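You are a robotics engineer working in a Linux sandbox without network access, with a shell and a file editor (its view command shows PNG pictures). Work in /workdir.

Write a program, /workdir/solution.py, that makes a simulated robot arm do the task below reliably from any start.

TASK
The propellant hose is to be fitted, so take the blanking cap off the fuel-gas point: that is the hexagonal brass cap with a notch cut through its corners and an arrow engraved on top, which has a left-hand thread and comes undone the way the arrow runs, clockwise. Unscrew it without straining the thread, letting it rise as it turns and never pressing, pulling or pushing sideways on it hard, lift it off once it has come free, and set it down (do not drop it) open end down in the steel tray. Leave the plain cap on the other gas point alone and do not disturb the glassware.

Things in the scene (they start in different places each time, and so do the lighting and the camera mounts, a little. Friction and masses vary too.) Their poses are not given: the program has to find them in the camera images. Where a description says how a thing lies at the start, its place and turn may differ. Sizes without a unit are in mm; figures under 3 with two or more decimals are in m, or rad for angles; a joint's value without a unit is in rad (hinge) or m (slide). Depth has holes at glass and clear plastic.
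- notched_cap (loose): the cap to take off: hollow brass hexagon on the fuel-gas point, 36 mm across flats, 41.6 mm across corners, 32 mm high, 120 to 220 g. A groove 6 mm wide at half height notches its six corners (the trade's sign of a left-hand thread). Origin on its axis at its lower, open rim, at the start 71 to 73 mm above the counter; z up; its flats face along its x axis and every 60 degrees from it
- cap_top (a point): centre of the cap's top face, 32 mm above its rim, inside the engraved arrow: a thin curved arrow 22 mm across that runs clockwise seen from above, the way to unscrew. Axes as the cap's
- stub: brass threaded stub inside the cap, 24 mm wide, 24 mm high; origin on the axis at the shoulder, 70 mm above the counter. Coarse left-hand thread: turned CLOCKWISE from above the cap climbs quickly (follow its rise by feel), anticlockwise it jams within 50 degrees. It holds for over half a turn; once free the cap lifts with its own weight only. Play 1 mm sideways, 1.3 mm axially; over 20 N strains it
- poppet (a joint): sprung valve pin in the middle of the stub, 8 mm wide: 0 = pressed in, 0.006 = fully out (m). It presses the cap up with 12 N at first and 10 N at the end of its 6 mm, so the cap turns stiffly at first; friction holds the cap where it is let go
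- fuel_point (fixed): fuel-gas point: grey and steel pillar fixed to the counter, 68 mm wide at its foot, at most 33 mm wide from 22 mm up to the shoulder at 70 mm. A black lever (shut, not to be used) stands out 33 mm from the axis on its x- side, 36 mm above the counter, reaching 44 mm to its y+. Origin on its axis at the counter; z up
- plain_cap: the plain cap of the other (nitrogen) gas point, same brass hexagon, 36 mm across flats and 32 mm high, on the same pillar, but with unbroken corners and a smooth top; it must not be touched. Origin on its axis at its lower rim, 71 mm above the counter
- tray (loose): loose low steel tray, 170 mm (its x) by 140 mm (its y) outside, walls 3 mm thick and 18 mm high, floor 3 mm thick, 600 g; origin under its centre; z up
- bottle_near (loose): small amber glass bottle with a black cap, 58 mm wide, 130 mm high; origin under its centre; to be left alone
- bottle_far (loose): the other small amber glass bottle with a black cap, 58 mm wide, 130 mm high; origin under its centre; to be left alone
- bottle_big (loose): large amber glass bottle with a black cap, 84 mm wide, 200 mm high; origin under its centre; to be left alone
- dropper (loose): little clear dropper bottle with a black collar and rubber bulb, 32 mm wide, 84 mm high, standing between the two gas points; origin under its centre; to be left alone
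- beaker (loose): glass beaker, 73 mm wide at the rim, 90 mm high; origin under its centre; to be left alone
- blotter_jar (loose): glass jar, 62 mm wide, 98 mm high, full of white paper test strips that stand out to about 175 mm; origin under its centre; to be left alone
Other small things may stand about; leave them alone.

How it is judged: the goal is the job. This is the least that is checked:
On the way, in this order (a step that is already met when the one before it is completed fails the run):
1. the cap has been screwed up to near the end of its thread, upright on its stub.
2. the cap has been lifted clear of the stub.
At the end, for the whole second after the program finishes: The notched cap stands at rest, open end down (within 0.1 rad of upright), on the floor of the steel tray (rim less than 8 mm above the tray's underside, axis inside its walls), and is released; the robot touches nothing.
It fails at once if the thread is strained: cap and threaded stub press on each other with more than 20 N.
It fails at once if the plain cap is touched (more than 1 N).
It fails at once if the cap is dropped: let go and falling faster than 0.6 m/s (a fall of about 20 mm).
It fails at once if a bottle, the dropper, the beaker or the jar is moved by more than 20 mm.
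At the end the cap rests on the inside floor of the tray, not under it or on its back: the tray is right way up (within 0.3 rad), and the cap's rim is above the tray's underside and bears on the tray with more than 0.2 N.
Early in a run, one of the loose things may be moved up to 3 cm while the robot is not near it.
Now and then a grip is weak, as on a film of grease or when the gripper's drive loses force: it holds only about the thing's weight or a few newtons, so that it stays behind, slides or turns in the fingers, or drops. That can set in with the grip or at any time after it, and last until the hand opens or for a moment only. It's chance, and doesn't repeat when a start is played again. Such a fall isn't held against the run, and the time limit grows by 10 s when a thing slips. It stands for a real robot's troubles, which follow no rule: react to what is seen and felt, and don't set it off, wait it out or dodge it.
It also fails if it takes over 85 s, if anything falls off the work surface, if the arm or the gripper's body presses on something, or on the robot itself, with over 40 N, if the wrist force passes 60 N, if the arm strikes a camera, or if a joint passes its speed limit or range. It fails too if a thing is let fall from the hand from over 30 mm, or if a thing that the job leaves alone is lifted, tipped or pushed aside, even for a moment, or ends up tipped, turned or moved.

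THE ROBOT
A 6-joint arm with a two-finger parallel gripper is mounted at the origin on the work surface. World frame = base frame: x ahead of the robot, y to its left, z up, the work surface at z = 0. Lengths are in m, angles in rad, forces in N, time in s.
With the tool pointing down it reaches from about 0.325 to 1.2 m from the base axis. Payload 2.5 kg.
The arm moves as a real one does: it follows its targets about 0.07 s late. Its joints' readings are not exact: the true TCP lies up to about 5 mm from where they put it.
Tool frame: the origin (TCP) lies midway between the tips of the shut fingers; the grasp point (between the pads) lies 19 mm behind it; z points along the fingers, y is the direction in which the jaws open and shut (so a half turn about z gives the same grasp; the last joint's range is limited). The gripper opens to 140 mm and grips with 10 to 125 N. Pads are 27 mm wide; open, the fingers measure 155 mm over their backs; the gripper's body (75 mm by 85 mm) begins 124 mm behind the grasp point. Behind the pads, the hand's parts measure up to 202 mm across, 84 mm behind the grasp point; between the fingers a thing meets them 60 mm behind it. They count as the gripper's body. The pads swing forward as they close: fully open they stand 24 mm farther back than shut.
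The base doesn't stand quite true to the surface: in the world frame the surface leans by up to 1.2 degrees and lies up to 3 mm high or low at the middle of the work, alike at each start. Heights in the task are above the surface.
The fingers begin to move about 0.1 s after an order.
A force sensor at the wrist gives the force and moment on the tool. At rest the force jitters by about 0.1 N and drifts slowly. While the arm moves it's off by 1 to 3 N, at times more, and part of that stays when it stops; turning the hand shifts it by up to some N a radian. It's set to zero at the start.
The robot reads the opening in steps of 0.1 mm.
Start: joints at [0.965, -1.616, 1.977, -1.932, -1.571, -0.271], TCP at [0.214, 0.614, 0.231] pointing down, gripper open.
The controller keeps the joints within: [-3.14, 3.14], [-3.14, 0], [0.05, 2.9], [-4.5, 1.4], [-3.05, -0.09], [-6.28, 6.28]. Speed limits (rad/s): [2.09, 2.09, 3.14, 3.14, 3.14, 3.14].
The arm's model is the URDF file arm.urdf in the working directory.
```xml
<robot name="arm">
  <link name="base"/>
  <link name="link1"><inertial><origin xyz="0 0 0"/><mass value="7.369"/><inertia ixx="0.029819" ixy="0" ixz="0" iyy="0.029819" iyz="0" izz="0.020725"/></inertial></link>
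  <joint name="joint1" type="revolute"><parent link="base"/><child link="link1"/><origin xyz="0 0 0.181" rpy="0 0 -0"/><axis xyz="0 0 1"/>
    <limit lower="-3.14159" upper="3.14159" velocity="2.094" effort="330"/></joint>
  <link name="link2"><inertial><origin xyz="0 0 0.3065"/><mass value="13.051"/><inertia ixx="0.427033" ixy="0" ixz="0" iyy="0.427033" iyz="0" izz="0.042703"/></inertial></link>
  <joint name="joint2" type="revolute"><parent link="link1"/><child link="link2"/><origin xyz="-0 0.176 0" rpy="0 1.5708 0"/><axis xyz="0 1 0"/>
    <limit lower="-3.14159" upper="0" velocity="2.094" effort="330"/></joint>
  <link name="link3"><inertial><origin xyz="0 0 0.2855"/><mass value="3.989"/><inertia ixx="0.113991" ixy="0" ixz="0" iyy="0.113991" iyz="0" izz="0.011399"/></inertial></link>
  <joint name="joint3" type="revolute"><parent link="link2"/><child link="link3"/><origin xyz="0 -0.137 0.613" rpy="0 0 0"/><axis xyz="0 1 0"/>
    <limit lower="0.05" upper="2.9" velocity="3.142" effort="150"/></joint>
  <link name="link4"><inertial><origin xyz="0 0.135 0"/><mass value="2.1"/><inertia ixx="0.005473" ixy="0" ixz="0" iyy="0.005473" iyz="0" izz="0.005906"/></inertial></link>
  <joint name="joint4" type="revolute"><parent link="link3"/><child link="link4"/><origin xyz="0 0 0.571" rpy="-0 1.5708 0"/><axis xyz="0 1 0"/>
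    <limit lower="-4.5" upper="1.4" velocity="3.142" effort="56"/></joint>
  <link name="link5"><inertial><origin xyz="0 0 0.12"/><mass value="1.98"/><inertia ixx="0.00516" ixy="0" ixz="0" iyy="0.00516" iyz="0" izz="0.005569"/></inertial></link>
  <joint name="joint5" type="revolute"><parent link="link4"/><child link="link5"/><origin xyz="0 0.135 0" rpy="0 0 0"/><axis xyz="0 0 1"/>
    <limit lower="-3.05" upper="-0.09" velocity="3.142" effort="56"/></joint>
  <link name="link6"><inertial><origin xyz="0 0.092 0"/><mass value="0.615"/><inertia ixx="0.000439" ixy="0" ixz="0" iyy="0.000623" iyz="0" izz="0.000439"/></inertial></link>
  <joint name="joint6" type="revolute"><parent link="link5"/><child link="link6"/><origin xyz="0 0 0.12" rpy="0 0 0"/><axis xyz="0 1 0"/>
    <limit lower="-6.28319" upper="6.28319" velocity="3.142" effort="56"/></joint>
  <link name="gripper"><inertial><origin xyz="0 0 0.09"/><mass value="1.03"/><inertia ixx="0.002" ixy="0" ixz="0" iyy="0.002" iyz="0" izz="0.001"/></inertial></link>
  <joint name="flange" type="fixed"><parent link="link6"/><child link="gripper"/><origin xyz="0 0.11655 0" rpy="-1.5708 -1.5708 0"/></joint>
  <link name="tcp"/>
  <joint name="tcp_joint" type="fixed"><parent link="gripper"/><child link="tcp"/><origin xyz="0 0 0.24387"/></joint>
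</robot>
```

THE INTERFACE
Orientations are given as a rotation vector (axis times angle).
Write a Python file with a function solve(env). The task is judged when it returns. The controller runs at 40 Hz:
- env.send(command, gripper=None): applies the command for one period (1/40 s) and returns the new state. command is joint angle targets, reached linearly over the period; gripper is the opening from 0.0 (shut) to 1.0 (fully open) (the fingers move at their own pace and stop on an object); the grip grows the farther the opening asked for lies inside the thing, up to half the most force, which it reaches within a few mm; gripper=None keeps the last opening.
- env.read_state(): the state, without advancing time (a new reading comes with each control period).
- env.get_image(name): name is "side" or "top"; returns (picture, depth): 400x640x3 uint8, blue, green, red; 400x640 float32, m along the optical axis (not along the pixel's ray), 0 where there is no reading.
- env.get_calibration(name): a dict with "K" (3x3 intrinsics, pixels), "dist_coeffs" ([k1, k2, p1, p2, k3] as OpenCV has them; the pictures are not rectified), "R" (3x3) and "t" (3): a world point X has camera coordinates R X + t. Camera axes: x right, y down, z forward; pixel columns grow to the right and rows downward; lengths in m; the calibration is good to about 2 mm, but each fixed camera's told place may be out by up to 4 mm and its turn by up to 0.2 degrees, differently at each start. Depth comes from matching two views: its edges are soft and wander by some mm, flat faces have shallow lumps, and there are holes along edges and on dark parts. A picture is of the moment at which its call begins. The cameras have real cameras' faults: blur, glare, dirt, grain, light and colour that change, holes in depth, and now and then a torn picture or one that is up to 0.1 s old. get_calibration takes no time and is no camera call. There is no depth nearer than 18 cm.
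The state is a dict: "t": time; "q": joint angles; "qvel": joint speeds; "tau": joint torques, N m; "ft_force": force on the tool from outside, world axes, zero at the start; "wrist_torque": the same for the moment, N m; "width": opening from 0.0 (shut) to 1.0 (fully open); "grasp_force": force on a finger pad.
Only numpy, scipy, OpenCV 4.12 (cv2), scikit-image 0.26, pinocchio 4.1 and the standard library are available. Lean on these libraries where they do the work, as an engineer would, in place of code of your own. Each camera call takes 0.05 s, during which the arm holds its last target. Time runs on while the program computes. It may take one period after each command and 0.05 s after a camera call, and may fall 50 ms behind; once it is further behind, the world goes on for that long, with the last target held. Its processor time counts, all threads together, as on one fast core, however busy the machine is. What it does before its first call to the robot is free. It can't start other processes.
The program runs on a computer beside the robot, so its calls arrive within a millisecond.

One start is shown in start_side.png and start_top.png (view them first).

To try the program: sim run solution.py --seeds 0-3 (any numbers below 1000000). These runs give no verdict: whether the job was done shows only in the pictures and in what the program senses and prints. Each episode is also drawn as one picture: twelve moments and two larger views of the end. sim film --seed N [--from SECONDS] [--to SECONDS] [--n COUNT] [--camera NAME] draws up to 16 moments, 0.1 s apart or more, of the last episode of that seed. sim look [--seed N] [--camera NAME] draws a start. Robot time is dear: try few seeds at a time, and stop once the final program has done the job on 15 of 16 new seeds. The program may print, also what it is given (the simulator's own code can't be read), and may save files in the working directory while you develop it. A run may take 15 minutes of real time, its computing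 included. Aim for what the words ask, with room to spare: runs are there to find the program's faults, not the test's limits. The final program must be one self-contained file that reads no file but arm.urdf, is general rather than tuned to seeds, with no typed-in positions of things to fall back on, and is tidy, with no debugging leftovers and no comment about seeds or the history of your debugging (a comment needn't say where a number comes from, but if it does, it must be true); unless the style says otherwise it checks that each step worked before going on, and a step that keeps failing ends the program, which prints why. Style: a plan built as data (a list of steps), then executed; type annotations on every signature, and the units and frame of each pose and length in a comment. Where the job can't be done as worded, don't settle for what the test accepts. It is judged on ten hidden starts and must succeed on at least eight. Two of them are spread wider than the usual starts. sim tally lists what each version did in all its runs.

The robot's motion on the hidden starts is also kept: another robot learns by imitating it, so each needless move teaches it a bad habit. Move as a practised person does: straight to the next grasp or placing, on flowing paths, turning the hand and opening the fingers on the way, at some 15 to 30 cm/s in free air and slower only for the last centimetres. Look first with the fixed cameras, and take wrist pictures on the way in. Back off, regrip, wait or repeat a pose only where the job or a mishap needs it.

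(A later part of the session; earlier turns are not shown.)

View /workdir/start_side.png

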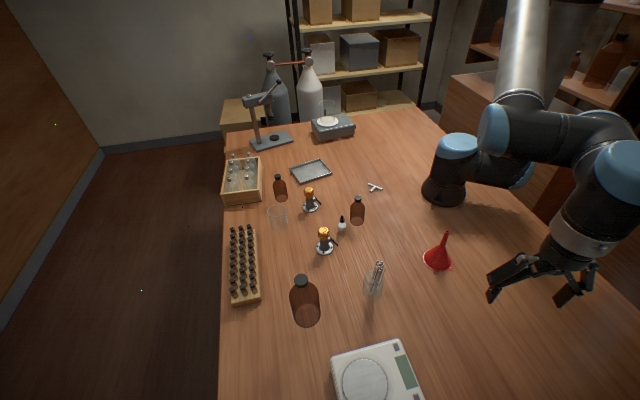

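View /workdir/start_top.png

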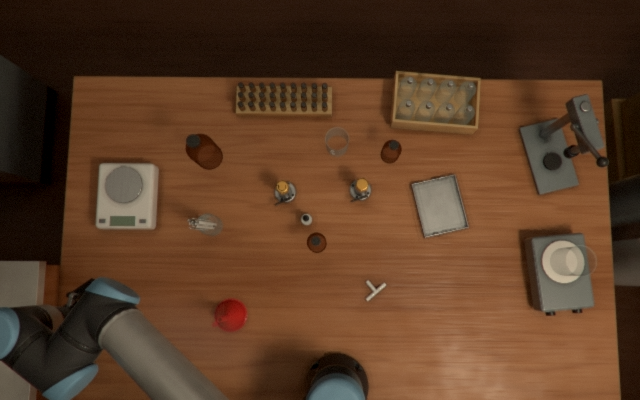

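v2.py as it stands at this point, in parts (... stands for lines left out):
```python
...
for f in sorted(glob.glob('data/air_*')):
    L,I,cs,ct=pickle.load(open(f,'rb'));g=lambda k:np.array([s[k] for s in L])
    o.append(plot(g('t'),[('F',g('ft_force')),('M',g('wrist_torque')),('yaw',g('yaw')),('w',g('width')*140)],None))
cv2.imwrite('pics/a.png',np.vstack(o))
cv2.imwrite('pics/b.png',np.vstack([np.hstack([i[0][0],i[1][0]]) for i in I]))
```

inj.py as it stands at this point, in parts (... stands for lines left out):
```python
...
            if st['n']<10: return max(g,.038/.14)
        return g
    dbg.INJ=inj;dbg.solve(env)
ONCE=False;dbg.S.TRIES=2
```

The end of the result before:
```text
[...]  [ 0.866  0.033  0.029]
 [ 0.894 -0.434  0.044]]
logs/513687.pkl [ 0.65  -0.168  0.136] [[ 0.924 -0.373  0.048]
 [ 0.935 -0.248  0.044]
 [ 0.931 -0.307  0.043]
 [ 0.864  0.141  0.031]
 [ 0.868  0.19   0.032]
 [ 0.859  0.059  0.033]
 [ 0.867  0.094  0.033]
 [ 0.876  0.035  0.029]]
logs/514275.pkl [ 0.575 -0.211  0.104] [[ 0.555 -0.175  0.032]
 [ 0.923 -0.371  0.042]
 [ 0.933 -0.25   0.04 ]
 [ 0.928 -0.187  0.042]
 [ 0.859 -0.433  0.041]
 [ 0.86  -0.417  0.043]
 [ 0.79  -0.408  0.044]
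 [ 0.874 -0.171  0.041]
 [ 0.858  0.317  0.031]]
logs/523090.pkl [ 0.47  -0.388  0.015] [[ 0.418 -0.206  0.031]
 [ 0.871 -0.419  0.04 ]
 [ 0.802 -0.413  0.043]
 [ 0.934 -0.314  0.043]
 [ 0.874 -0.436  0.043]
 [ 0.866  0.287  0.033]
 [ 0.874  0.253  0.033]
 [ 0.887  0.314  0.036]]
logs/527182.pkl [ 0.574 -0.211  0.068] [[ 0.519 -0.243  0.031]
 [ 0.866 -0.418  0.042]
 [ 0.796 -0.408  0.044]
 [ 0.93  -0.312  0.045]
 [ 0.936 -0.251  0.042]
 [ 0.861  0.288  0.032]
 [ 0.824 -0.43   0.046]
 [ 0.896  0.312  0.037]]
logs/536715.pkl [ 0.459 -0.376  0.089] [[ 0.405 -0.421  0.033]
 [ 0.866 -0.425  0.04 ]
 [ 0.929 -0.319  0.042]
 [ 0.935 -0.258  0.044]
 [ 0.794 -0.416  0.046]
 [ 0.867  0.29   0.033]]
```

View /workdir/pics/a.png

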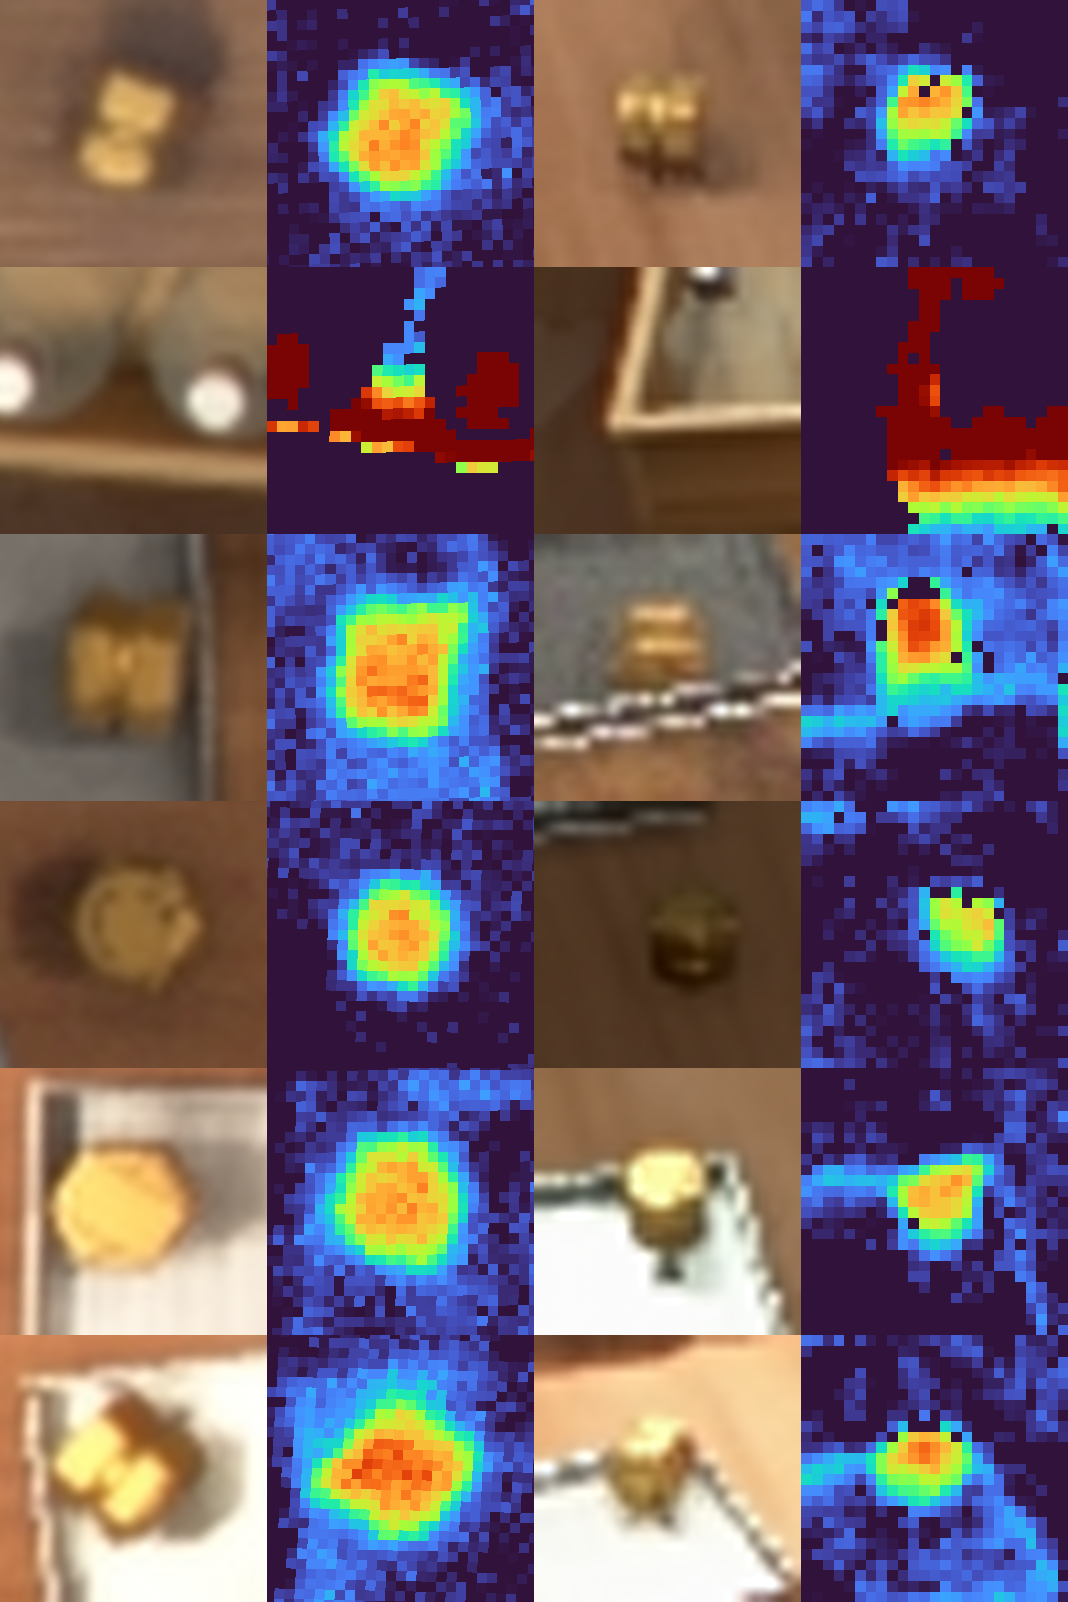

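```bash
cd /workdir; python3 - <<'E'
s=open('solution.py').read()
def rep(a,b):
    global s
    assert s.count(a)==1,(s.count(a),a);s=s.replace(a,b)
rep('''def axis_from_side(''','''def match_outline(view: View, guess: Array) -> tuple[float, bool, Array, float]:
    """Fit a cap on its side, and one on its end, to the brass patch at `guess` (m, counter frame).

    Returns the better score (1 is perfect), whether it lies on its side, its centre (xy, m), and
    the yaw (rad) of its axis if so, or else of one flat's normal.
    """
    cell, search = 0.001, 0.008  # m
    colour = view.plan_view(guess[:2] + grid(0.026 + search, cell), guess[2])
    brass = colour[..., 1] - colour[..., 0]
    xy = grid(0.026, cell)
    fits = []
    for yaw in np.radians(np.arange(0, 180, 4)):
        along, across = np.moveaxis(np.abs(xy @ turn2(yaw)), -1, 0)
        # On its side it shows a bright upper flat, waisted by the groove, between two dimmer flats.
        flats = np.select([across < 0.0104, across < 0.0208], [1.0, 0.4]) * (along < 0.016)
        on_side = flats * np.where((along < 0.003) & (across > 0.004), 0.5, 1.0)
        on_end = np.maximum(along, along * np.cos(SIXTH) + across * np.sin(SIXTH)) < 0.018
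        for lying, shape in ((True, on_side), (False, on_end)):
            shape = cv2.GaussianBlur(shape.astype(np.float32), (0, 0), 1.8)
            _, score, _, (column, row) = cv2.minMaxLoc(cv2.matchTemplate(brass, shape, cv2.TM_CCOEFF_NORMED))
            fits.append((score, lying, guess[:2] + np.array([row, column]) * cell - search, float(yaw)))
    return max(fits, key=lambda fit: fit[0])


def axis_from_side(''')
open('solution.py','w').write(s)
E
cat > v8.py <<'E'
from v7 import *
A=S.ArrowMatcher()
for f,t,s,p in load():
    if '513687' in f: cv2.imwrite('pics/a.png',cv2.resize(np.hstack([t.colour,s.colour]).astype(np.uint8),None,fx=1.4,fy=1.4))
    print(f)
    for c in S.brass_tops(t,.022,.055)[:3]:
        r=S.match_outline(t,c);print('  ',c.round(3),round(r[0],2),r[1],((r[2]-c[:2])*1e3).round(),round(np.degrees(r[3])),'arrow %.2f'%A.match(t,c,c[2]+.003)[0])
E
python3 v8.py
```

View /workdir/pics/a.png

```text
logs/504658.pkl
   [ 0.49  -0.171  0.031] 0.92 True [ 0. -2.] 160 arrow 0.44
   [ 0.932 -0.248  0.045] 0.66 True [ 8. -1.] 0 arrow 0.11
   [ 0.862 -0.419  0.043] 0.59 True [-2. -8.] 136 arrow 0.23
logs/513687.pkl
   [ 0.924 -0.373  0.048] 0.57 True [8. 1.] 48 arrow -0.23
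   [ 0.935 -0.248  0.044] 0.65 True [ 8. -2.] 48 arrow -0.13
   [ 0.931 -0.307  0.043] 0.63 True [8. 0.] 48 arrow -0.18
logs/514275.pkl
   [ 0.555 -0.175  0.032] 0.96 True [-1. -3.] 80 arrow 0.32
   [ 0.923 -0.371  0.042] 0.7 True [6. 3.] 36 arrow 0.43
   [ 0.933 -0.25   0.04 ] 0.69 False [6. 4.] 0 arrow 0.41
logs/523090.pkl
   [ 0.418 -0.206  0.031] 0.95 False [-3.  2.] 52 arrow 0.78
   [ 0.871 -0.419  0.04 ] 0.71 True [-7. -7.] 132 arrow 0.38
   [ 0.802 -0.413  0.043] 0.61 True [-7. -6.] 168 arrow 0.29
logs/527182.pkl
   [ 0.519 -0.243  0.031] 0.98 False [ 2. -4.] 0 arrow 0.52
   [ 0.866 -0.418  0.042] 0.26 True [-8. -8.] 64 arrow 0.05
   [ 0.796 -0.408  0.044] 0.4 True [-8. -8.] 88 arrow -0.43
logs/536715.pkl
   [ 0.405 -0.421  0.033] 0.94 True [ 1. -5.] 48 arrow 0.19
   [ 0.866 -0.425  0.04 ] 0.22 True [-7. -8.] 40 arrow 0.05
   [ 0.929 -0.319  0.042] 0.64 False [ 8. -1.] 0 arrow 0.40
```

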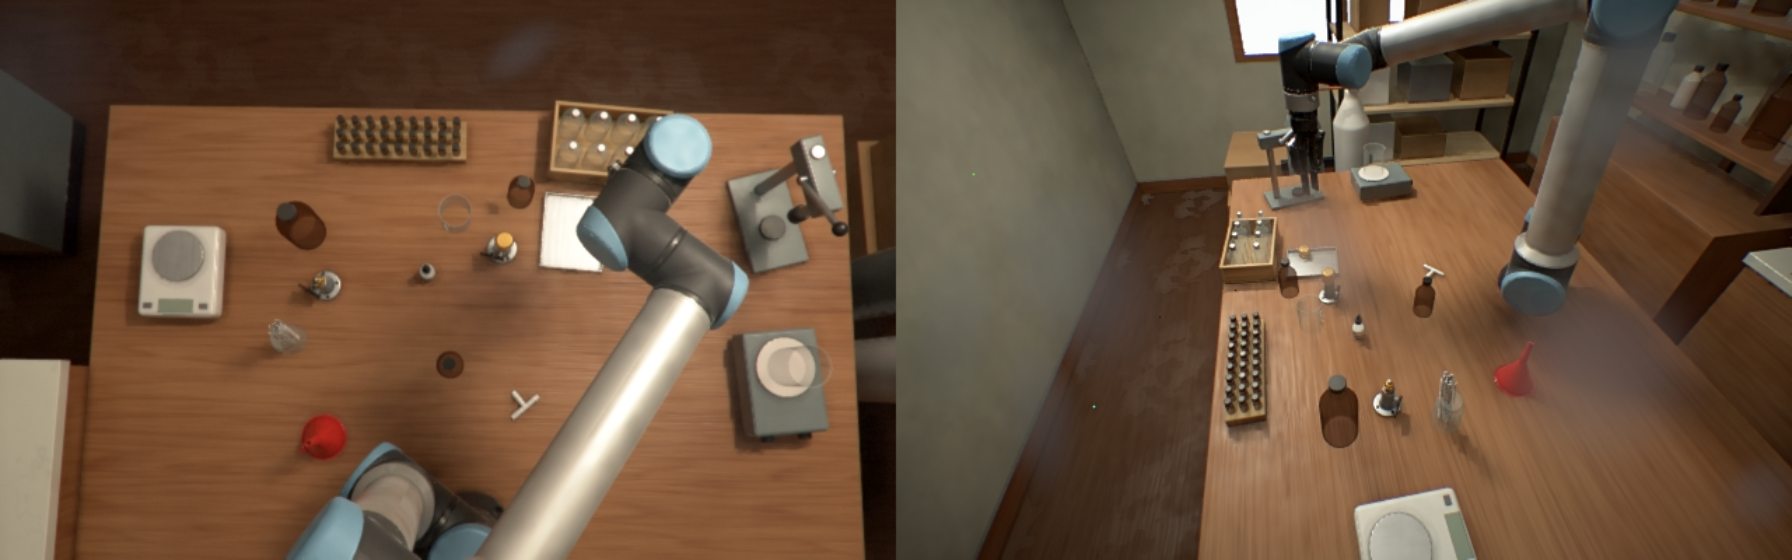

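```bash
cd /workdir; python3 - <<'E'
s=open('solution.py').read()
def rep(a,b):
    global s
    assert s.count(a)==1,(s.count(a),a);s=s.replace(a,b)
def cut(a,b,new):
    global s
    i=s.index(a);j=s.index(b,i) if b else len(s);s=s[:i]+new+s[j:]
rep('''from +x.
"""''','''from +x.
The hand's yaw is that of its x axis; its tilt swings the fingers from straight down towards that yaw.

The job is a list of steps (PLANS, at the end). A step that finds it hasn't worked raises a Mishap
that names the plan to go on with.
"""''')
rep('''# Motion.
''','''# The hand as spheres: (offset along the jaws' travel, distance behind the TCP, radius), m.
HAND = np.array([(side * 0.036, back, 0.014) for side in (-1, 1) for back in (0.01, 0.03, 0.05)]
                + [(side * 0.045, back, 0.025) for side in (-1, 1) for back in (0.08, 0.11, 0.14)]
                + [(0.0, back, 0.055) for back in (0.18, 0.23, 0.28, 0.33)])

# Motion.
HIGH = 0.25  # m, TCP height above all the glassware
SLANT = np.pi / 4  # rad, tilt for tipping a fallen cap over by a quarter turn
''')
rep('''    the yaw (rad) of its axis if so, or else of one flat's normal.''','''    a yaw (rad): on its side, that of the end which looks chamfered, as the top is; else of a flat's normal.''')
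cut('''    for yaw in np.radians(np.arange(0, 180, 4)):''','''        for lying, shape''','''    for yaw in np.radians(np.arange(0, 360, 5)):
        local = xy @ turn2(yaw)
        along, across = np.abs(local[..., 0]), np.abs(local[..., 1])
        # On its side it shows a bright upper flat, waisted by the groove, between two dimmer flats.
        flats = np.select([across < 0.0104, across < 0.0208], [1.0, 0.4]) * (along < 0.016)
        cut_away = ((along < 0.003) & (across > 0.004)) | (local[..., 0] + 0.5 * np.minimum(across, 0.0104) > 0.018)
        on_side = flats * np.where(cut_away, 0.45, 1.0)
        on_end = np.maximum(along, along * np.cos(SIXTH) + across * np.sin(SIXTH)) < 0.018
''')
cut('def standing_things','# -----','''def standing_things(top: View, side: View) -> Array:
    """Points (m, counter frame) on the tops of whatever stands on the counter, the robot left out."""
    points = top.points.reshape(-1, 3)
    points = points[(points[:, 2] > 0.03) & (points[:, 2] < 0.215)]
    # Glass has no depth: take it to be where both cameras look through a hole.
    xy = np.array([0.55, 0.0]) + grid(0.5, 0.008)
    holes = [cv2.remap(np.isnan(view.points[..., 2]).astype(np.uint8), view.camera.pixels(xy, 0.06),
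                       None, cv2.INTER_NEAREST) for view in (top, side)]
    glass = xy[(holes[0] & holes[1]) > 0]
    points = np.vstack([points, np.c_[glass, np.full(len(glass), 0.10)]])
    points = points[length(points[:, :2]) > 0.2]
    points = points[np.argsort(-points[:, 2])]
    cells = np.round(points[:, :2] / 0.012).astype(int) @ [1000, 1]
    return points[np.unique(cells, return_index=True)[1]]


''')
rep('''"""The arm, commanded by the TCP's position (m, counter frame) and yaw (rad), fingers down."""''','''"""The arm, commanded by the TCP's position (m, counter frame) and the hand's yaw and tilt (rad)."""''')
rep('''        self.lean = np.zeros(3) ''','''        self.tilt = 0.0
        self.lean = np.zeros(3) ''')
rep('''class Arm:''','''def hand_axes(yaw: float, tilt: float) -> Array:
    """The tool's axes, as columns in the counter frame, for a yaw and a tilt (rad)."""
    return pin.exp3(yaw * UP) @ np.diag([1.0, -1.0, -1.0]) @ pin.exp3(np.array([0.0, tilt, 0.0]))


class Arm:''')
cut('    def joints_for','    def halt','''    def joints_for(self, position: Array, yaw: float, tilt: float, stages: int = 1) -> Array:
        """Inverse kinematics by Newton's method, led from the last command to the pose in `stages`."""
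        q = self.q.copy()
        for share in np.repeat(np.arange(1, stages + 1) / stages, 3):
            target = self.position + share * (position - self.position)
            target[2] += self.plane @ [*target[:2], 1]
            axes = hand_axes(self.yaw + share * (yaw - self.yaw), self.tilt + share * (tilt - self.tilt))
            pose = self.forward(q)
            error = np.r_[target - pose.translation, pin.log3(pin.exp3(self.lean) @ axes @ pose.rotation.T)]
            jacobian = pin.computeFrameJacobian(self.model, self.data, q, self.tcp, pin.LOCAL_WORLD_ALIGNED)
            q += np.linalg.solve(jacobian, error)
        return q

    def in_range(self, q: Array, margin: float = 0.0) -> bool:
        return bool(np.all((q > self.model.lowerPositionLimit + margin) & (q < self.model.upperPositionLimit - margin)))

    def skeleton(self, q: Array) -> Array:
        """The places (m, world frame) of joints 2 to 6 and of the TCP."""
        tcp = self.forward(q).translation
        return np.array([joint.translation for joint in self.data.oMi][2:] + [tcp])

    def go(self, position: Array, yaw: float, tilt: float) -> None:
        """Command a pose for one period."""
        self.lean += 0.05 * (np.array([self.plane[1], -self.plane[0], 0.0]) - self.lean)
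        q = self.joints_for(position, yaw, tilt)
        if np.any(np.abs(q - self.q) > 0.9 * DT * self.model.velocityLimit) or not self.in_range(q):
            raise Mishap("the move is beyond the joints' speed or range")
        self.velocity = (position - self.position) / DT
        self.q, self.position, self.yaw, self.tilt = q, np.array(position), yaw, tilt
        self.state = self.env.send(q, self.opening / STROKE)
        self.wrenches.append(np.r_[self.state["ft_force"], self.state["wrist_torque"]])

    def drift(self, velocity: Array, spin: float = 0.0) -> None:
        """Move at a velocity (m/s) and a yaw rate (rad/s) for one period."""
        self.go(self.position + velocity * DT, self.yaw + spin * DT, self.tilt)

''')
rep('''Sideways, the moment gives it far more steadily."""''','''Across the tool, the moment gives it more steadily."""''')
rep('''        return np.array([-wrench[4] / SENSOR_LEVER, wrench[3] / SENSOR_LEVER, wrench[2]])''','''        along = hand_axes(self.yaw, self.tilt)[:, 2]
        return np.cross(wrench[3:], along) / SENSOR_LEVER + along * (wrench[:3] @ along)''')
cut('    def hides(','    def wrist_room','''    def hides(self, position: Array, eye: Array, spots: Array) -> bool:
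        """Would the arm, with its TCP at `position`, hide the counter round `spots` (xy) from `eye`? All in m."""
        links = resample(self.skeleton(self.joints_for(position, self.yaw, 0.0, stages=3)), 0.03)
        scale = eye[2] / (eye[2] - links[:, 2])
        shadows = eye[:2] + (links[:, :2] - eye[:2]) * scale[:, None]
        return bool(np.any(length(shadows - spots[:, None]) < 0.07 * scale + 0.12))

    def clearance(self, position: Array, yaw: float, tilt: float, things: Array) -> float:
        """Least gap (m) between the hand or wrist at a pose and the columns under `things`; -1 if out of reach."""
        q = self.joints_for(position, yaw, tilt, stages=6)
        wrist = self.skeleton(q)[2:5]
        if not self.in_range(q, 0.15) or length(wrist[-1, :2]) < 0.36:
            return -1.0
        axes = hand_axes(yaw, tilt)
        centres = np.vstack([position + HAND[:, :1] * axes[:, 1] - HAND[:, 1:2] * axes[:, 2], wrist])
        offsets = centres[:, None] - things
        offsets[..., 2] = np.maximum(offsets[..., 2], 0)
        return float((length(offsets).min(1) - np.r_[HAND[:, 2], 0.065, 0.065, 0.065]).min())

''')
rep('''    def is_clear(path: Array) -> bool:
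        path = resample(path, 0.012)
        travelling = np.minimum(length(path[:, :2] - start[:2]), length(path[:, :2] - goal[:2])) > 0.04
        if np.any(path[travelling, 2] - hang < 0.105):  # the beaker doesn't show in depth
''','''    def is_clear(path: Array) -> bool:
        path = resample(path, 0.012)
        travelling = np.minimum(length(path[:, :2] - start[:2]), length(path[:, :2] - goal[:2])) > 0.04
        if np.any(path[travelling, 2] - hang < 0.105):  # above the beaker and the dropper, seen or not
''')
cut('def follow(','    path = resample(path, 0.001)','''def follow(arm: Arm, path: Array, yaw: float, tilt: float, arrival: SpeedLimits,
           end_speed: float = 0.0) -> Iterator[float]:
    """Fly along a path (m, counter frame), turning to `yaw` and `tilt` (rad).

    Yields the distance left (m) after each period.
    """
''')
rep('''Array = np.ndarray
''','''Array = np.ndarray
SpeedLimits = list[tuple[float, float]]  # (distance from the path's end in m, speed in m/s)
''')
cut('    turn = yaw - arm.yaw','    speed[0], speed[-1]','''    first = np.array([arm.yaw, arm.tilt])
    turn = np.array([yaw, tilt]) - first
    turning_time = np.abs(turn) @ [1.0, 1.6]  # s
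    speed = np.minimum(speed, left[0] / max(turning_time, 1e-3))
''')
rep('''    first_yaw = arm.yaw
''','')
rep('''first_yaw + turn * progress ** 2 * (3 - 2 * progress))''','''*(first + turn * progress ** 2 * (3 - 2 * progress)))''')
rep('''        yield left[i - 1] - share * step
''','''        yield left[i - 1] - share * step


def move(arm: Arm, goal: Array, yaw: float, tilt: float) -> None:
    """Go straight to a pose (m, counter frame; rad) through free air."""
    for _ in follow(arm, np.array([arm.position, goal]), yaw, tilt, [(0.0, SPEED)]):
        pass


def swing_over(arm: Arm, xy: Array, yaw: float, tilt: float) -> None:
    """Rise above the glassware, and only then change the hand's attitude (rad) on the way to `xy` (m)."""
    if arm.position[2] < HIGH - 0.05:
        move(arm, np.r_[arm.position[:2], HIGH - 0.04], arm.yaw, arm.tilt)
    move(arm, np.r_[xy, HIGH], yaw, tilt)
''')
cut('@dataclass\nclass Job',None,'''class Lie(Enum):
    """How the notched cap is placed."""
    ON_STUB = auto()
    UPRIGHT = auto()
    ON_SIDE = auto()
    UPSIDE_DOWN = auto()


@dataclass
class Job:
    """The robot and what it knows of the scene; positions in m, counter frame."""
    arm: Arm
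    top: Camera
    side: Camera
    arrows: ArrowMatcher
    lie: Lie = Lie.ON_STUB
    base: Array = field(default_factory=lambda: np.zeros(3))  # under the cap's middle, level with its underside
    cap_yaw: float = 0.0  # rad, of a flat's normal; of the way to its top if it lies on its side
    top_yaw: Optional[float] = None  # rad, the way to its top, if the robot itself laid it on its side
    felt: bool = False  # whether `base` is known by touch, not just by sight
    turned: float = 0.0  # rad, how far the cap has been unscrewed
    stub: Array = field(default_factory=lambda: np.zeros(2))  # xy
    tray: Array = field(default_factory=lambda: np.zeros(2))  # xy of its centre
    tray_yaw: float = 0.0  # rad
    things: Array = field(default_factory=lambda: np.zeros((0, 3)))  # tops of obstacles


def cap_axis(side: View, from_top: Array, height: float) -> Array:
    """Both cameras' estimate of the axis (xy, m) of a cap whose top is at `height` (m)."""
    from_side = axis_from_side(side, from_top, height)
    return from_top if from_side is None else (from_top + from_side) / 2


def survey(job: Job) -> None:
    """Find the counter, the cap with the arrow, the tray and the obstacles."""
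    top, side = job.top.look(5), job.side.look(2)
    job.arm.adopt_counter((job.top.plane + job.side.plane) / 2)
    guesses = [centre[:2] for centre in brass_tops(top, 0.090, 0.115)[:3]]
    caps = [job.arrows.match(top, guess, CAP_TOP) for guess in guesses]
    if not any(score > ArrowMatcher.SURE + 0.05 for score, _, _ in caps):  # depth may have misled: search wider
        guesses += [centre[:2] for centre in brass_tops(side, 0.085, 0.115)[:3]]
        caps += [job.arrows.match(top, guess + offset, CAP_TOP)
                 for guess in guesses for offset in product((-0.008, 0.008), repeat=2)]
    if not caps:
        raise Mishap("no cap is to be seen", "start")
    score, axis, job.cap_yaw = max(caps, key=lambda cap: cap[0])
    rival = max((other for other, place, _ in caps if length(place - axis) > 0.04), default=0.0)
    if score < ArrowMatcher.SURE or score - rival < 0.06:
        raise Mishap("neither cap shows the arrow clearly", "start")
    job.stub = cap_axis(side, axis, CAP_TOP)
    job.base = np.r_[job.stub, CAP_RIM]

    _, rough, yaw = match_tray([top, side], np.array([0.55, 0.0]), 0.6, np.radians(np.arange(0, 180, 15)), 0.008)
    yaws = yaw + np.radians(np.arange(-10, 11, 5))
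    score, job.tray, job.tray_yaw = match_tray([top, side], rough, 0.016, yaws, 0.004)
    if score < 0.45:
        raise Mishap("the tray is not to be seen", "start")
    job.things = standing_things(top, side)


def yaws_on_flats(job: Job) -> Array:
    """Yaws of the hand (rad) that put the pads on two flats of a standing cap, nearest first."""
    turns = (job.cap_yaw + np.pi / 2 - job.arm.yaw) % SIXTH + SIXTH * np.arange(-3, 6)
    return job.arm.yaw + turns[np.argsort(np.abs(turns))]


def roomiest(job: Job, poses: list[Pose], gaps: list[float]) -> Pose:
    """Of poses listed best first, with their `gaps` (m) to the things, the first with room to spare."""
    walls = grid(0.09, 0.005).reshape(-1, 2)
    walls = walls[np.abs((np.abs(walls) - TRAY_HALF).max(1)) < 0.002] @ turn2(job.tray_yaw).T + job.tray
    walls = np.c_[walls, np.full(len(walls), TRAY_WALL)]
    if max(gaps) < 0.008:
        raise Mishap("there is no room for the hand by the fallen cap")
    merits = [min(gap, 0.025) + min(job.arm.clearance(*pose, walls), 0.0) / 2 - 0.0005 * rank if gap >= 0.008 else -1.0
              for rank, (pose, gap) in enumerate(zip(poses, gaps))]
    return poses[int(np.argmax(merits))]


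def come_down(job: Job, path: Array, yaw: float) -> None:
    """Follow a path (m, counter frame) that ends with the fingers round the cap, feeling for contact."""
    arm = job.arm
    last_stretch = 0.05 if job.lie is Lie.ON_STUB else 0.02  # m/s
    for left in follow(arm, path, yaw, arm.tilt, [(0.0, 0.8 * last_stretch), (0.025, last_stretch), (0.10, SPEED)]):
        if left > 0.04:
            arm.tare(8)
        elif arm.force(2)[2] > 5:
            for _ in range(4):
                arm.drift(0.025 * UP)
            if job.lie is Lie.ON_STUB or left > 0.012:
                raise Mishap("a finger came down on something", "search")
            return  # on the tray's wall or the counter, but low enough to grip


def reach(job: Job) -> None:
    """Bring the open fingers down round the standing cap."""
    arm = job.arm
    goal = job.base + TCP_OVER_RIM * UP
    yaws = yaws_on_flats(job)
    if job.lie is Lie.ON_STUB:
        yaw = yaws[arm.wrist_room(goal[:2]) + yaws - arm.yaw > max(2.0, 5.8 - job.turned)][0]
    else:
        poses = [(goal, yaw, 0.0) for yaw in yaws[:4]]
        _, yaw, _ = roomiest(job, poses, [arm.clearance(*pose, job.things) for pose in poses])
    if job.felt:
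        path = np.array([arm.position, goal + 0.0005 * UP, goal])
    else:
        arm.opening = OPEN
        path = plan_path(arm.position, goal, job.things, 0.0, (0.0, job.base[2] + CAP_HEIGHT + 0.012))
    come_down(job, path, float(yaw))


def grip(job: Job) -> None:
    """Close on the cap, letting it draw the hand on to its axis and square with its flats."""
    arm = job.arm
    for _ in range(7):  # the arm comes to rest while the fingers close in
        arm.opening = max(0.044 if job.felt else 0.055, arm.opening - 0.001)
        arm.drift(np.zeros(3))
    arm.tare(3)
    for _ in range(int(6 / DT)):
        force = arm.force()
        twist = arm.twist() if job.lie is Lie.ON_STUB else 0.0
        jaw = hand_axes(arm.yaw, arm.tilt)[:, 1]
        across = float(force @ jaw)
        pinched = arm.state["grasp_force"] > abs(across) + 4
        closing = 0.016 * np.clip(1.5 - max(length(force) / 5, abs(twist) / 0.25), 0.1, 1.0)  # m/s
        velocity = GIVE * force
        if abs(across) > 0.7 and not pinched:  # one pad touches: keep it still as the other comes in
            velocity += 0.35 * closing * np.sign(across) * jaw
        arm.opening = max(SQUEEZE, arm.opening - closing * DT)
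        arm.drift(velocity, 1.5 * (twist - np.clip(twist, -0.1, 0.1)))
        if arm.opening == SQUEEZE:
            break
    if arm.is_empty() or arm.width() > 0.044:
        raise Mishap("the fingers did not close on the cap", "search")
    if arm.tilt == 0:
        job.base[:2], job.cap_yaw, job.felt = arm.position[:2], arm.yaw + np.pi / 2, True
    if not arm.is_firm():
        raise Mishap("the grip is weak", "regrip" if arm.tilt == 0 else "regrip aslant")


def unscrew(job: Job) -> None:
    """Turn clockwise, following the cap by feel, until a light pull draws it up off the thread."""
    if job.lie is not Lie.ON_STUB:
        return
    arm = job.arm
    axis = np.zeros(2)  # m, from the TCP to the thread's axis, in axes that turn with the hand
    spin = 0.0  # rad/s, clockwise
    drawing = 0.0  # m/s, upward speed that builds up while nothing holds the cap back
    drawn = 0.0  # m, gained that way; it stays slow until this is more than the thread's play
    for _ in range(int(15 / DT)):
        force, hand = arm.force(), turn2(arm.yaw)
        if not arm.is_firm():
            raise Mishap("the grip gave way on the thread", "regrip")
        if length(force) > 14:
            raise Mishap("the cap binds", "regrip")
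        if arm.wrist_room(arm.position[:2]) < 0:
            raise Mishap("the wrist is at the end of its turn", "regrip")

        # Lean lightly on the poppet while it presses the cap into the thread; then pull lightly.
        wanted = np.interp(job.turned, [1.9, 2.6], [1.0, -4.8])  # N on the tool, upward
        pull = -arm.force(3)[2]
        if job.turned > THREAD_TURN and pull < 3.3:
            drawn += drawing * DT
            drawing = min(drawing + (0.012 + 3 * drawing) * DT, 0.03 if drawn > 0.002 else 0.005)
        elif pull < 5:
            drawing *= 0.8
        else:
            drawing = drawn = 0.0
        strain = max(length(force[:2]), abs(force[2] - wanted) - 2)
        pace = SPIN * np.clip(1.6 - strain / 3.5, 0.1, 1.0) * np.clip(1.2 - drawing / 0.008, 0.0, 1.0)
        spin += np.clip(pace - spin, -4 * DT, 1.6 * DT)

        # To turn about the thread's axis the TCP must circle it; sideways force tells where the axis lies.
        sideways = hand.T @ force[:2]
        axis += 0.0016 * np.array([sideways[1], -sideways[0]]) * spin * DT
        circling = hand @ np.array([-axis[1], axis[0]]) * spin
        arm.drift(GIVE * (force - wanted * UP) + np.r_[circling, LEAD * spin + drawing], -spin)

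        job.turned += spin * DT
        job.cap_yaw = arm.yaw + np.pi / 2
        if drawn == 0:
            job.stub = arm.position[:2] + hand @ axis
            job.base = np.r_[job.stub, min(job.base[2] + LEAD * spin * DT, FREE_RIM)]
        if drawn > 0.008 and spin == 0:
            return
    raise Mishap("the cap does not come free", "regrip")


def check_tray(job: Job) -> None:
    """Look at the tray again, as it may have been moved. If it is hidden, keep the last estimate."""
    views = [job.top.look(1), job.side.look(1)]
    score, centre, yaw = match_tray(views, job.tray, 0.04, job.tray_yaw + np.radians([-10, 0, 10]), 0.004)
    if score > 0.3:
        job.tray, job.tray_yaw = centre, yaw


def bring_to_tray(job: Job, path: Array) -> None:
    """Take the held cap along a path (m, counter frame) that ends just above the tray's floor."""
    arm = job.arm
    weight = 0.0  # N, the upward force read just before the last stretch
    for left in follow(arm, path, arm.yaw, arm.tilt, [(0.0, 0.02), (0.025, 0.05), (0.11, SPEED)], end_speed=0.008):
        lifting = arm.velocity[2] > 0 and length((arm.position - path[0])[:2]) < 0.002
        if lifting and arm.position[2] < job.base[2] + 0.042 and not arm.is_firm():
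            raise Mishap("the grip gave way at the lift", "regrip")
        if lifting and arm.force(2)[2] < -9:
            raise Mishap("the cap is still caught", "regrip")
        if arm.is_empty():
            raise Mishap("the cap slipped out", "search")
        if not lifting and arm.state["grasp_force"] > 0.5:
            job.base = arm.position - TCP_OVER_RIM * UP
        if not lifting and left < 0.10:
            arm.ease_grip()
        if left > 0.03:
            weight = arm.force(8)[2]
        elif arm.force()[2] - weight > 3.5:
            break
    arm.zero = np.mean(arm.wrenches[-60:][:8], axis=0) if arm.tilt else arm.zero + np.r_[weight * UP, 0, 0, 0]


def carry(job: Job) -> None:
    """Lift the cap straight up until it is clear, and take it over to the tray."""
    clear = CLEAR_OF_STUB if job.lie is Lie.ON_STUB else 0.07
    goal = np.r_[job.tray, LANDING + 0.003]
    bring_to_tray(job, plan_path(job.arm.position, goal, job.things, CAP_HEIGHT - TCP_OVER_RIM, (clear, 0.055)))


def set_down(job: Job) -> None:
    """Lower the cap until the tray's floor bears it."""
    arm = job.arm
    while arm.force()[2] < 2.5:
        if arm.is_empty():
            raise Mishap("the cap slipped out", "search")
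        if arm.position[2] < 0:
            raise Mishap("the tray's floor was not felt", "search")
        arm.ease_grip()
        arm.drift(-0.008 * UP)
    job.base = arm.position + (TRAY_FLOOR - LANDING) * UP


def let_go(job: Job) -> None:
    """Open the fingers, easing any force as they part."""
    arm = job.arm
    wide = OPEN if arm.tilt else AJAR
    for _ in range(int(1.5 / DT)):
        arm.opening = min(wide, max(arm.opening, arm.width() - 0.002) + 0.06 * DT)
        arm.drift(GIVE * np.clip(arm.force() - 1.5 * UP * (arm.state["grasp_force"] > 3), -10, 10))
        if arm.width() > wide - 0.003 and arm.state["grasp_force"] < 2:
            return
    raise Mishap("the fingers do not open")


def withdraw(job: Job) -> None:
    """Raise the hand straight up off the cap."""
    move(job.arm, job.arm.position + 0.08 * UP, job.arm.yaw, job.arm.tilt)


def confirm(job: Job) -> None:
    """The cap must have touched down at the floor's height, and brass must be seen standing there."""
    if abs(job.base[2] - TRAY_FLOOR) > 0.006:
        raise Mishap("the cap touched down at an odd height", "search")
    for camera in (job.side, job.top):
        view = camera.look(1)
        there = (length(view.points[..., :2] - job.base[:2]) < 0.03) & (np.abs(view.points[..., 2] - 0.03) < 0.015)
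        shares = tint(view.colour[there])
        if np.sum(shares[:, 1] - shares[:, 0] > 0.06) > 8:
            return
    raise Mishap("the cap can't be seen where it was set down", "search")


def ease_down(job: Job) -> None:
    """If the cap is still in the fingers above where it was taken from, lower it before they open."""
    arm = job.arm
    while (arm.position[2] > job.base[2] + TCP_OVER_RIM + 0.002 and arm.state["grasp_force"] > 0.5
           and arm.force(2)[2] < 1.5):
        arm.drift(GIVE * arm.force() - 0.007 * UP)


def stand_aside(job: Job) -> None:
    """Take the hand to the nearest place from which the arm hides neither the lost cap nor the tray."""
    arm = job.arm
    if not arm.is_empty() and arm.state["grasp_force"] > 1:
        let_go(job)
    places = [xy for xy in arm.position[:2] + grid(0.8, 0.05).reshape(-1, 2)
              if 0.42 < length(xy) < 0.75 and abs(np.arctan2(xy[1], xy[0])) < 1.0 and abs(xy[1]) < 0.5]
    for xy in sorted(places, key=lambda xy: length(xy - arm.position[:2])):
        if not arm.hides(np.r_[xy, HIGH], job.top.place, np.array([job.base[:2], job.tray])):
            swing_over(arm, xy, arm.yaw + max(0.0, 1.0 - arm.wrist_room(xy)), 0.0)
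            return
    raise Mishap("the arm can't get out of the camera's way")


def find_cap(job: Job) -> Optional[str]:
    """See where and how the cap has come to rest; returns the plan that is called for, if any."""
    check_tray(job)
    top, side = job.top.look(5), job.side.look(2)
    job.felt = False
    for guess in brass_tops(top, 0.095, 0.135):
        if length(guess[:2] - job.stub) < 0.02:
            score, axis, yaw = job.arrows.match(top, guess, guess[2] + 0.003)
            if score > ArrowMatcher.SURE:
                job.lie, job.cap_yaw = Lie.ON_STUB, yaw
                rim = np.clip(guess[2] + 0.003 - CAP_HEIGHT, CAP_RIM, FREE_RIM + 0.01)
                job.base = np.r_[job.stub if job.turned else cap_axis(side, axis, CAP_TOP), rim]
                return "take"

    fits = [match_outline(top, guess) for guess in brass_tops(top, 0.022, 0.05)[:4]]
    if not fits or max(fit[0] for fit in fits) < 0.8:
        raise Mishap("the cap is not to be seen", "look again")
    _, lying, centre, job.cap_yaw = max(fits, key=lambda fit: fit[0])
    in_tray = np.all(np.abs((centre - job.tray) @ turn2(job.tray_yaw)) < TRAY_HALF - 0.01)
    floor = TRAY_FLOOR if in_tray else 0.0
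    job.base = np.r_[cap_axis(side, centre, floor + CAP_HEIGHT), floor]
    if lying:
        job.lie = Lie.ON_SIDE
        return "tip over"
    score, _, yaw = job.arrows.match(top, centre, floor + CAP_HEIGHT)
    if score < ArrowMatcher.SURE:
        job.lie = Lie.UPSIDE_DOWN
        return "tip over"
    job.lie, job.cap_yaw = Lie.UPRIGHT, yaw
    return None if in_tray else "take"


def reach_aslant(job: Job) -> None:
    """Come down round a toppled cap with the hand leaning over the end that is to come uppermost."""
    arm = job.arm
    if job.lie is Lie.UPSIDE_DOWN:
        attitudes = list(product(yaws_on_flats(job)[:4], (SLANT, -SLANT)))
    else:
        known = job.top_yaw is not None
        top_yaw = job.cap_yaw + (np.pi if known and np.cos(job.cap_yaw - job.top_yaw) < 0 else 0.0)
        yaws = arm.yaw + (top_yaw - arm.yaw) % np.pi - np.array([0.0, np.pi])
        attitudes = [(yaw, -SLANT * np.sign(np.cos(yaw - top_yaw))) for yaw in sorted(yaws, key=lambda yaw: abs(yaw - arm.yaw))]
        if not known:
            attitudes += [(yaw, -tilt) for yaw, tilt in attitudes]
    poses = [(job.base + 0.017 * UP + 0.003 * hand_axes(yaw, tilt)[:, 2], yaw, tilt) for yaw, tilt in attitudes]
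    goal, yaw, tilt = roomiest(job, poses, [arm.clearance(*pose, job.things) for pose in poses])
    arm.opening = OPEN
    swing_over(arm, goal[:2], yaw, tilt)
    come_down(job, np.array([arm.position, goal]), yaw)


def tip_over(job: Job) -> None:
    """Lean the hand the other way, which gives the cap a quarter turn, and lower it over the tray."""
    arm = job.arm
    goal, tilt = np.r_[job.tray, 0.03], -arm.tilt
    poses = [(goal - 0.012 * UP, arm.yaw + turn, tilt) for turn in sorted(np.radians(np.arange(-180, 180, 20)), key=abs)]
    gaps = [arm.clearance(*pose, job.things) for pose in poses]
    if job.lie is Lie.UPSIDE_DOWN:  # it will lie on its side, to be taken from the opposite direction
        gaps = [min(gap, arm.clearance(place, yaw, -tilt, job.things)) for gap, (place, yaw, _) in zip(gaps, poses)]
    _, yaw, _ = roomiest(job, poses, gaps)
    job.top_yaw = None
    swing_over(arm, job.tray, yaw, tilt)
    bring_to_tray(job, np.array([arm.position, goal]))
    if job.lie is Lie.UPSIDE_DOWN:
        job.top_yaw = yaw if tilt > 0 else yaw + np.pi


# ---------------------------------------------------------------------------------------------
# The plans
# ---------------------------------------------------------------------------------------------

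@dataclass(frozen=True)
class Step:
    name: str
    run: Callable[[Job], Optional[str]]  # may return the name of a plan to change to


TAKE = [
    Step("reach", reach),
    Step("grip", grip),
    Step("unscrew", unscrew),
    Step("check the tray", check_tray),
    Step("carry", carry),
    Step("set down", set_down),
    Step("let go", let_go),
    Step("withdraw", withdraw),
    Step("confirm", confirm),
]
SEARCH = [Step("stand aside", stand_aside), Step("find the cap", find_cap)]
TIP = [Step("grip", grip), Step("tip over", tip_over), Step("set down", set_down), Step("let go", let_go), *SEARCH]
PLANS = {
    "start": [Step("survey", survey), *TAKE],
    "take": TAKE,
    "regrip": [Step("ease down", ease_down), Step("let go", let_go), *TAKE],
    "search": SEARCH,
    "look again": SEARCH[1:],
    "tip over": [Step("reach aslant", reach_aslant), *TIP],
    "regrip aslant": [Step("let go", let_go), *TIP],
}
TRIES = 4  # failures of one step that end the program
LAST_CHANGE = 80.0  # s, after which no new plan is begun


def solve(env: Any) -> None:
    cv2.setNumThreads(1)
    arrows = ArrowMatcher()
    top, side = Camera(env, "top"), Camera(env, "side")
    job = Job(Arm(env), top, side, arrows)
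    plan, failures = list(PLANS["start"]), []
    while plan:
        step = plan.pop(0)
        try:
            change = step.run(job)
        except Mishap as mishap:
            job.arm.halt()
            failures.append(step.name)
            if mishap.remedy is None or failures.count(step.name) >= TRIES:
                print(f"Giving up at '{step.name}': {mishap}.")
                return
            print(f"At '{step.name}': {mishap}.")
            change = mishap.remedy
        if change is not None:
            if env.read_state()["t"] > LAST_CHANGE:
                print(f"Giving up: no time is left for '{change}'.")
                return
            print(f"Going on with '{change}'.")
            plan = list(PLANS[change])
    print("The notched cap stands in the tray.")
''')
rep('from itertools','from enum import Enum, auto\nfrom itertools')
rep('''SpeedLimits = list''','''Pose = tuple[Array, float, float]  # TCP position (m, counter frame), yaw and tilt (rad)
SpeedLimits = list''')
rep('''TRAY_FLOOR = 0.003
''','''TRAY_FLOOR = 0.003
TRAY_WALL = 0.018
''')
# one way of zeroing before touch-down, whatever the tilt
rep('''    weight = 0.0  # N, the upward force read just before the last stretch
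''','')
rep('''        if left > 0.03:
            weight = arm.force(8)[2]
        elif arm.force()[2] - weight > 3.5:
            break
    arm.zero = np.mean(arm.wrenches[-60:][:8], axis=0) if arm.tilt else arm.zero + np.r_[weight * UP, 0, 0, 0]
''','''        if 0.024 < left < 0.04 and not lifting:
            arm.tare(6)
        elif left <= 0.024 and arm.force()[2] > 3.5:
            break
''')
open('solution.py','w').write(s)
E
sed -i 's/j\.rim/j.base/g;s/j\.flat/j.cap_yaw/' off.py; OMP_NUM_THREADS=1 python3 off.py; python3 v8.py | grep -A1 logs
sed -i "s/                if st.name=='set down'/                if st.name=='find the cap': ev.append('[%s %s yaw %.0f]'%(job.lie.name,job.base.round(3),np.degrees(job.cap_yaw)))\n&/" dbg.py; sed -i 's/;dbg.S.TRIES=2//' inj.py; sim run inj.py --seeds 14-17 | grep -v -e printed
```

```text
179921 [0.46, 0.8, -0.26] [ 0.4488 -0.0648  0.072 ] 66 [ 0.57  -0.356] -10 t 0.28 0.77 0.01 0.229 0.189
179921 [0.54, 0.83, -0.13] [0.493  0.2702 0.072 ] 30 [ 0.514 -0.212] 20 t 0.32 1.07 0.01 0.232 0.169
179921 [0.54, 0.87, -0.09] [0.5648 0.285  0.072 ] 36 [ 0.574 -0.408] 170 t 0.16 0.95 0.01 0.232 0.169
179921 [0.43, 0.78] [ 0.5723 -0.1289  0.072 ] 90 [ 0.494 -0.448] 165 t 0.07 0.60 0.01 0.227 0.168
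504470 [0.35, 0.8] [0.627  0.0746 0.072 ] 36 [ 0.49  -0.208] 165 t 0.07 0.45 0.00 0.229 0.189
504658 [0.42, 0.8] [ 0.595  -0.0042  0.072 ] 84 [ 0.626 -0.344] 170 t 0.09 1.10 0.01 0.23 0.168
505235 [0.5, 0.75] [0.4528 0.0305 0.072 ] 36 [ 0.41  -0.212] 15 t 0.09 0.46 0.00 0.23 0.165
509514 [0.44, 0.84] [0.5292 0.1059 0.072 ] 21 [ 0.462 -0.364] 0 t 0.07 0.54 0.00 0.227 0.169
513687 [0.49, 0.79] [0.5363 0.3312 0.072 ] 27 [ 0.642 -0.236] -5 t 0.08 0.52 0.02 0.241 0.185
513827 [0.51, 0.81] [ 0.6352 -0.137   0.072 ] 54 [ 0.41  -0.344] 10 t 0.11 0.58 0.01 0.228 0.189
514275 [0.26, 0.8, -0.18] [0.6051 0.1755 0.072 ] 42 [ 0.574 -0.208] 0 t 0.11 1.00 0.01 0.232 0.168
517923 [0.89, 0.5] [ 0.5513 -0.0926  0.072 ] 48 [ 0.514 -0.232] -5 t 0.12 0.92 0.02 0.245 0.17
523052 [0.39, 0.8] [ 0.523  -0.0866  0.072 ] 72 [ 0.482 -0.26 ] -5 t 0.12 0.76 0.01 0.228 0.17
523090 [0.79, 0.46] [0.5755 0.0812 0.072 ] 33 [ 0.47  -0.352] 0 t 0.12 0.67 0.01 0.231 0.168
524598 [0.43, 0.83] [0.5049 0.0596 0.072 ] 39 [ 0.526 -0.288] 20 t 0.09 0.61 0.00 0.226 0.191
524909 [0.5, 0.78] [0.4948 0.1709 0.072 ] 69 [ 0.406 -0.268] 170 t 0.08 0.64 0.00 0.231 0.184
525209 [0.47, 0.7] [0.597  0.1777 0.072 ] 24 [ 0.378 -0.432] 5 t 0.07 0.53 0.01 0.228 0.186
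527182 [0.37, 0.84] [ 0.5618 -0.061   0.072 ] 27 [ 0.586 -0.22 ] 0 t 0.08 0.98 0.00 0.228 0.17
530689 [0.81, 0.48, 0.17] [0.6481 0.0785 0.072 ] 24 [ 0.558 -0.208] 20 t 0.13 0.69 0.01 0.232 0.189
531757 [0.78, 0.48] [0.5876 0.2196 0.072 ] 45 [ 0.57  -0.312] 160 t 0.15 1.41 0.01 0.229 0.169
534345 [0.59, 0.8] [ 0.5868 -0.0777  0.072 ] 63 [ 0.494 -0.228] -10 t 0.13 0.93 0.01 0.23 0.17
535378 [0.42, 0.75] [ 0.4109 -0.1417  0.072 ] 27 [ 0.53 -0.3 ] 0 t 0.12 0.81 0.00 0.231 0.164
536715 [0.51, 0.86] [ 0.5228 -0.195   0.072 ] 39 [ 0.466 -0.364] 5 t 0.13 0.78 0.01 0.232 0.17
540240 [0.4, 0.74] [0.5983 0.1646 0.072 ] 81 [ 0.402 -0.276] 160 t 0.12 0.83 0.01 0.227 0.169
logs/504658.pkl
   [ 0.49  -0.171  0.031] 0.92 True [ 0. -2.] 160 arrow 0.44
--
logs/513687.pkl
   [ 0.924 -0.373  0.048] 0.56 True [8. 1.] 50 arrow -0.23
--
logs/514275.pkl
   [ 0.555 -0.175  0.032] 0.96 True [-1. -3.] 260 arrow 0.32
--
logs/523090.pkl
   [ 0.418 -0.206  0.031] 0.95 False [-3.  2.] 50 arrow 0.78
--
logs/527182.pkl
   [ 0.519 -0.243  0.031] 0.98 False [ 2. -4.] 0 arrow 0.52
--
logs/536715.pkl
   [ 0.405 -0.421  0.033] 0.95 True [ 0. -5.] 230 arrow 0.19
seed 14: ran (26.86 s, 0.88 s of it while the program computed)
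  peaks (forces smoothed over 0.04 s; joint_speed as a share of its limit): {'wrist_N': 10.23, 'joint_speed': 0.41}
    At 'carry': the cap slipped out.
    Going on with 'search'.
    Going on with 'take'.
    The notched cap stands in the tray.
    504658 survey 0.1, reach 0.4, grip 4.3, [w 33.6 f 61], unscrew 6.2, [turned 4.99 err [-0.1 -0.1]], check the tray 11.2, [moved [24. -4.]], carry 11.2, stand aside 12.6, find the cap 14.6, [UPRIGHT [ 0.463 -0.156  0.   ] yaw 36], reach 15.8, grip 18.9, [w 34.1 f 61], unscrew 20.8, [turned 4.99 err [-0.1 -0.1]], check the tray 20.8, [moved [20. -8.]], carry 20.9, set down 23.9, [z 11.0], let go 24.4, withdraw 24.7, confirm 25.4
    side max 5.1 z -6.0..4.6
seed 15: ran (35.41 s, 1.31 s of it while the program computed)
  peaks (forces smoothed over 0.04 s; joint_speed as a share of its limit): {'wrist_N': 6.49, 'joint_speed': 0.41}
    At 'carry': the cap slipped out.
    Going on with 'search'.
    Going on with 'tip over'.
    The notched cap stands in the tray.
    513687 survey 0.1, reach 0.5, grip 3.4, [w 33.3 f 61], unscrew 5.4, [turned 5.04 err [0.7 1.8]], check the tray 10.6, [moved [16. 16.]], carry 10.7, stand aside 13.1, find the cap 15.0, [ON_SIDE [ 0.685 -0.254  0.003] yaw 300], reach aslant 16.1, grip 20.6, [w 37.0 f 61], tip over 22.5, set down 28.7, [z 19.2], let go 30.0, stand aside 30.4, find the cap 33.1, [UPRIGHT [ 0.662 -0.224  0.003] yaw 156]
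    side max 4.6 z -5.8..5.1
seed 16: ran (58.12 s, 3.42 s of it while the program computed)
  peaks (forces smoothed over 0.04 s; joint_speed as a share of its limit): {'wrist_N': 30.66, 'joint_speed': 0.52}
    At 'carry': the cap slipped out.
    Going on with 'search'.
    Going on with 'tip over'.
    At 'tip over': the cap slipped out.
    Going on with 'search'.
    Going on with 'tip over'.
    At 'reach aslant': a finger came down on something.
    Going on with 'search'.
    Going on with 'tip over'.
    At 'reach aslant': a finger came down on something.
    Going on with 'search'.
    Going on with 'tip over'.
    At 'reach aslant': a finger came down on something.
    Going on with 'search'.
    Going on with 'tip over'.
    Giving up at 'reach aslant': a finger came down on something.
    536715 survey 0.1, reach 0.5, grip 4.8, [w 34.1 f 61], unscrew 6.8, [turned 4.80 err [-4.4  3.4]], check the tray 11.9, [moved [ -8. -16.]], carry 12.0, stand aside 13.3, find the cap 15.2, [ON_SIDE [ 0.403 -0.419  0.003] yaw 210], reach aslant 15.8, grip 20.7, [w 32.3 f 55], tip over 22.7, stand aside 27.1, find the cap 28.8, [ON_SIDE [ 0.413 -0.418  0.003] yaw 250], reach aslant 29.8, stand aside 34.2, find the cap 37.1, [ON_SIDE [ 0.406 -0.419  0.003] yaw 250], reach aslant 38.2, stand aside 41.6, find the cap 44.4, [ON_SIDE [ 0.411 -0.418  0.003] yaw 250], reach aslant 45.9, stand aside 49.2, find the cap 52.0, [ON_SIDE [ 0.407 -0.418  0.003] yaw 250], reach aslant 53.3
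    side max 5.6 z -5.5..6.3
seed 17: ran (36.52 s, 1.59 s of it while the program computed)
  peaks (forces smoothed over 0.04 s; joint_speed as a share of its limit): {'wrist_N': 5.68, 'joint_speed': 0.49}
    At 'carry': the cap slipped out.
    Going on with 'search'.
    Going on with 'tip over'.
    The notched cap stands in the tray.
    514275 survey 0.0, reach 0.5, grip 3.9, [w 33.7 f 61], unscrew 5.8, [turned 4.85 err [0.2 2.9]], check the tray 10.7, [moved [  0. -16.]], carry 10.8, stand aside 12.8, find the cap 14.7, [UPSIDE_DOWN [ 0.542 -0.179  0.003] yaw 120], reach aslant 16.0, grip 21.4, [w 36.0 f 60], tip over 23.3, set down 30.2, [z 23.4], let go 31.1, stand aside 31.5, find the cap 34.1, [UPRIGHT [ 0.562 -0.219  0.003] yaw 252]
    side max 4.4 z -5.2..4.3
seed 14 drawn, picture: /workdir/pics/film_56_14.png
seed 15 drawn, picture: /workdir/pics/film_56_15.png
seed 16 drawn, picture: /workdir/pics/film_56_16.png
seed 17 drawn, picture: /workdir/pics/film_56_17.png
4 run
```

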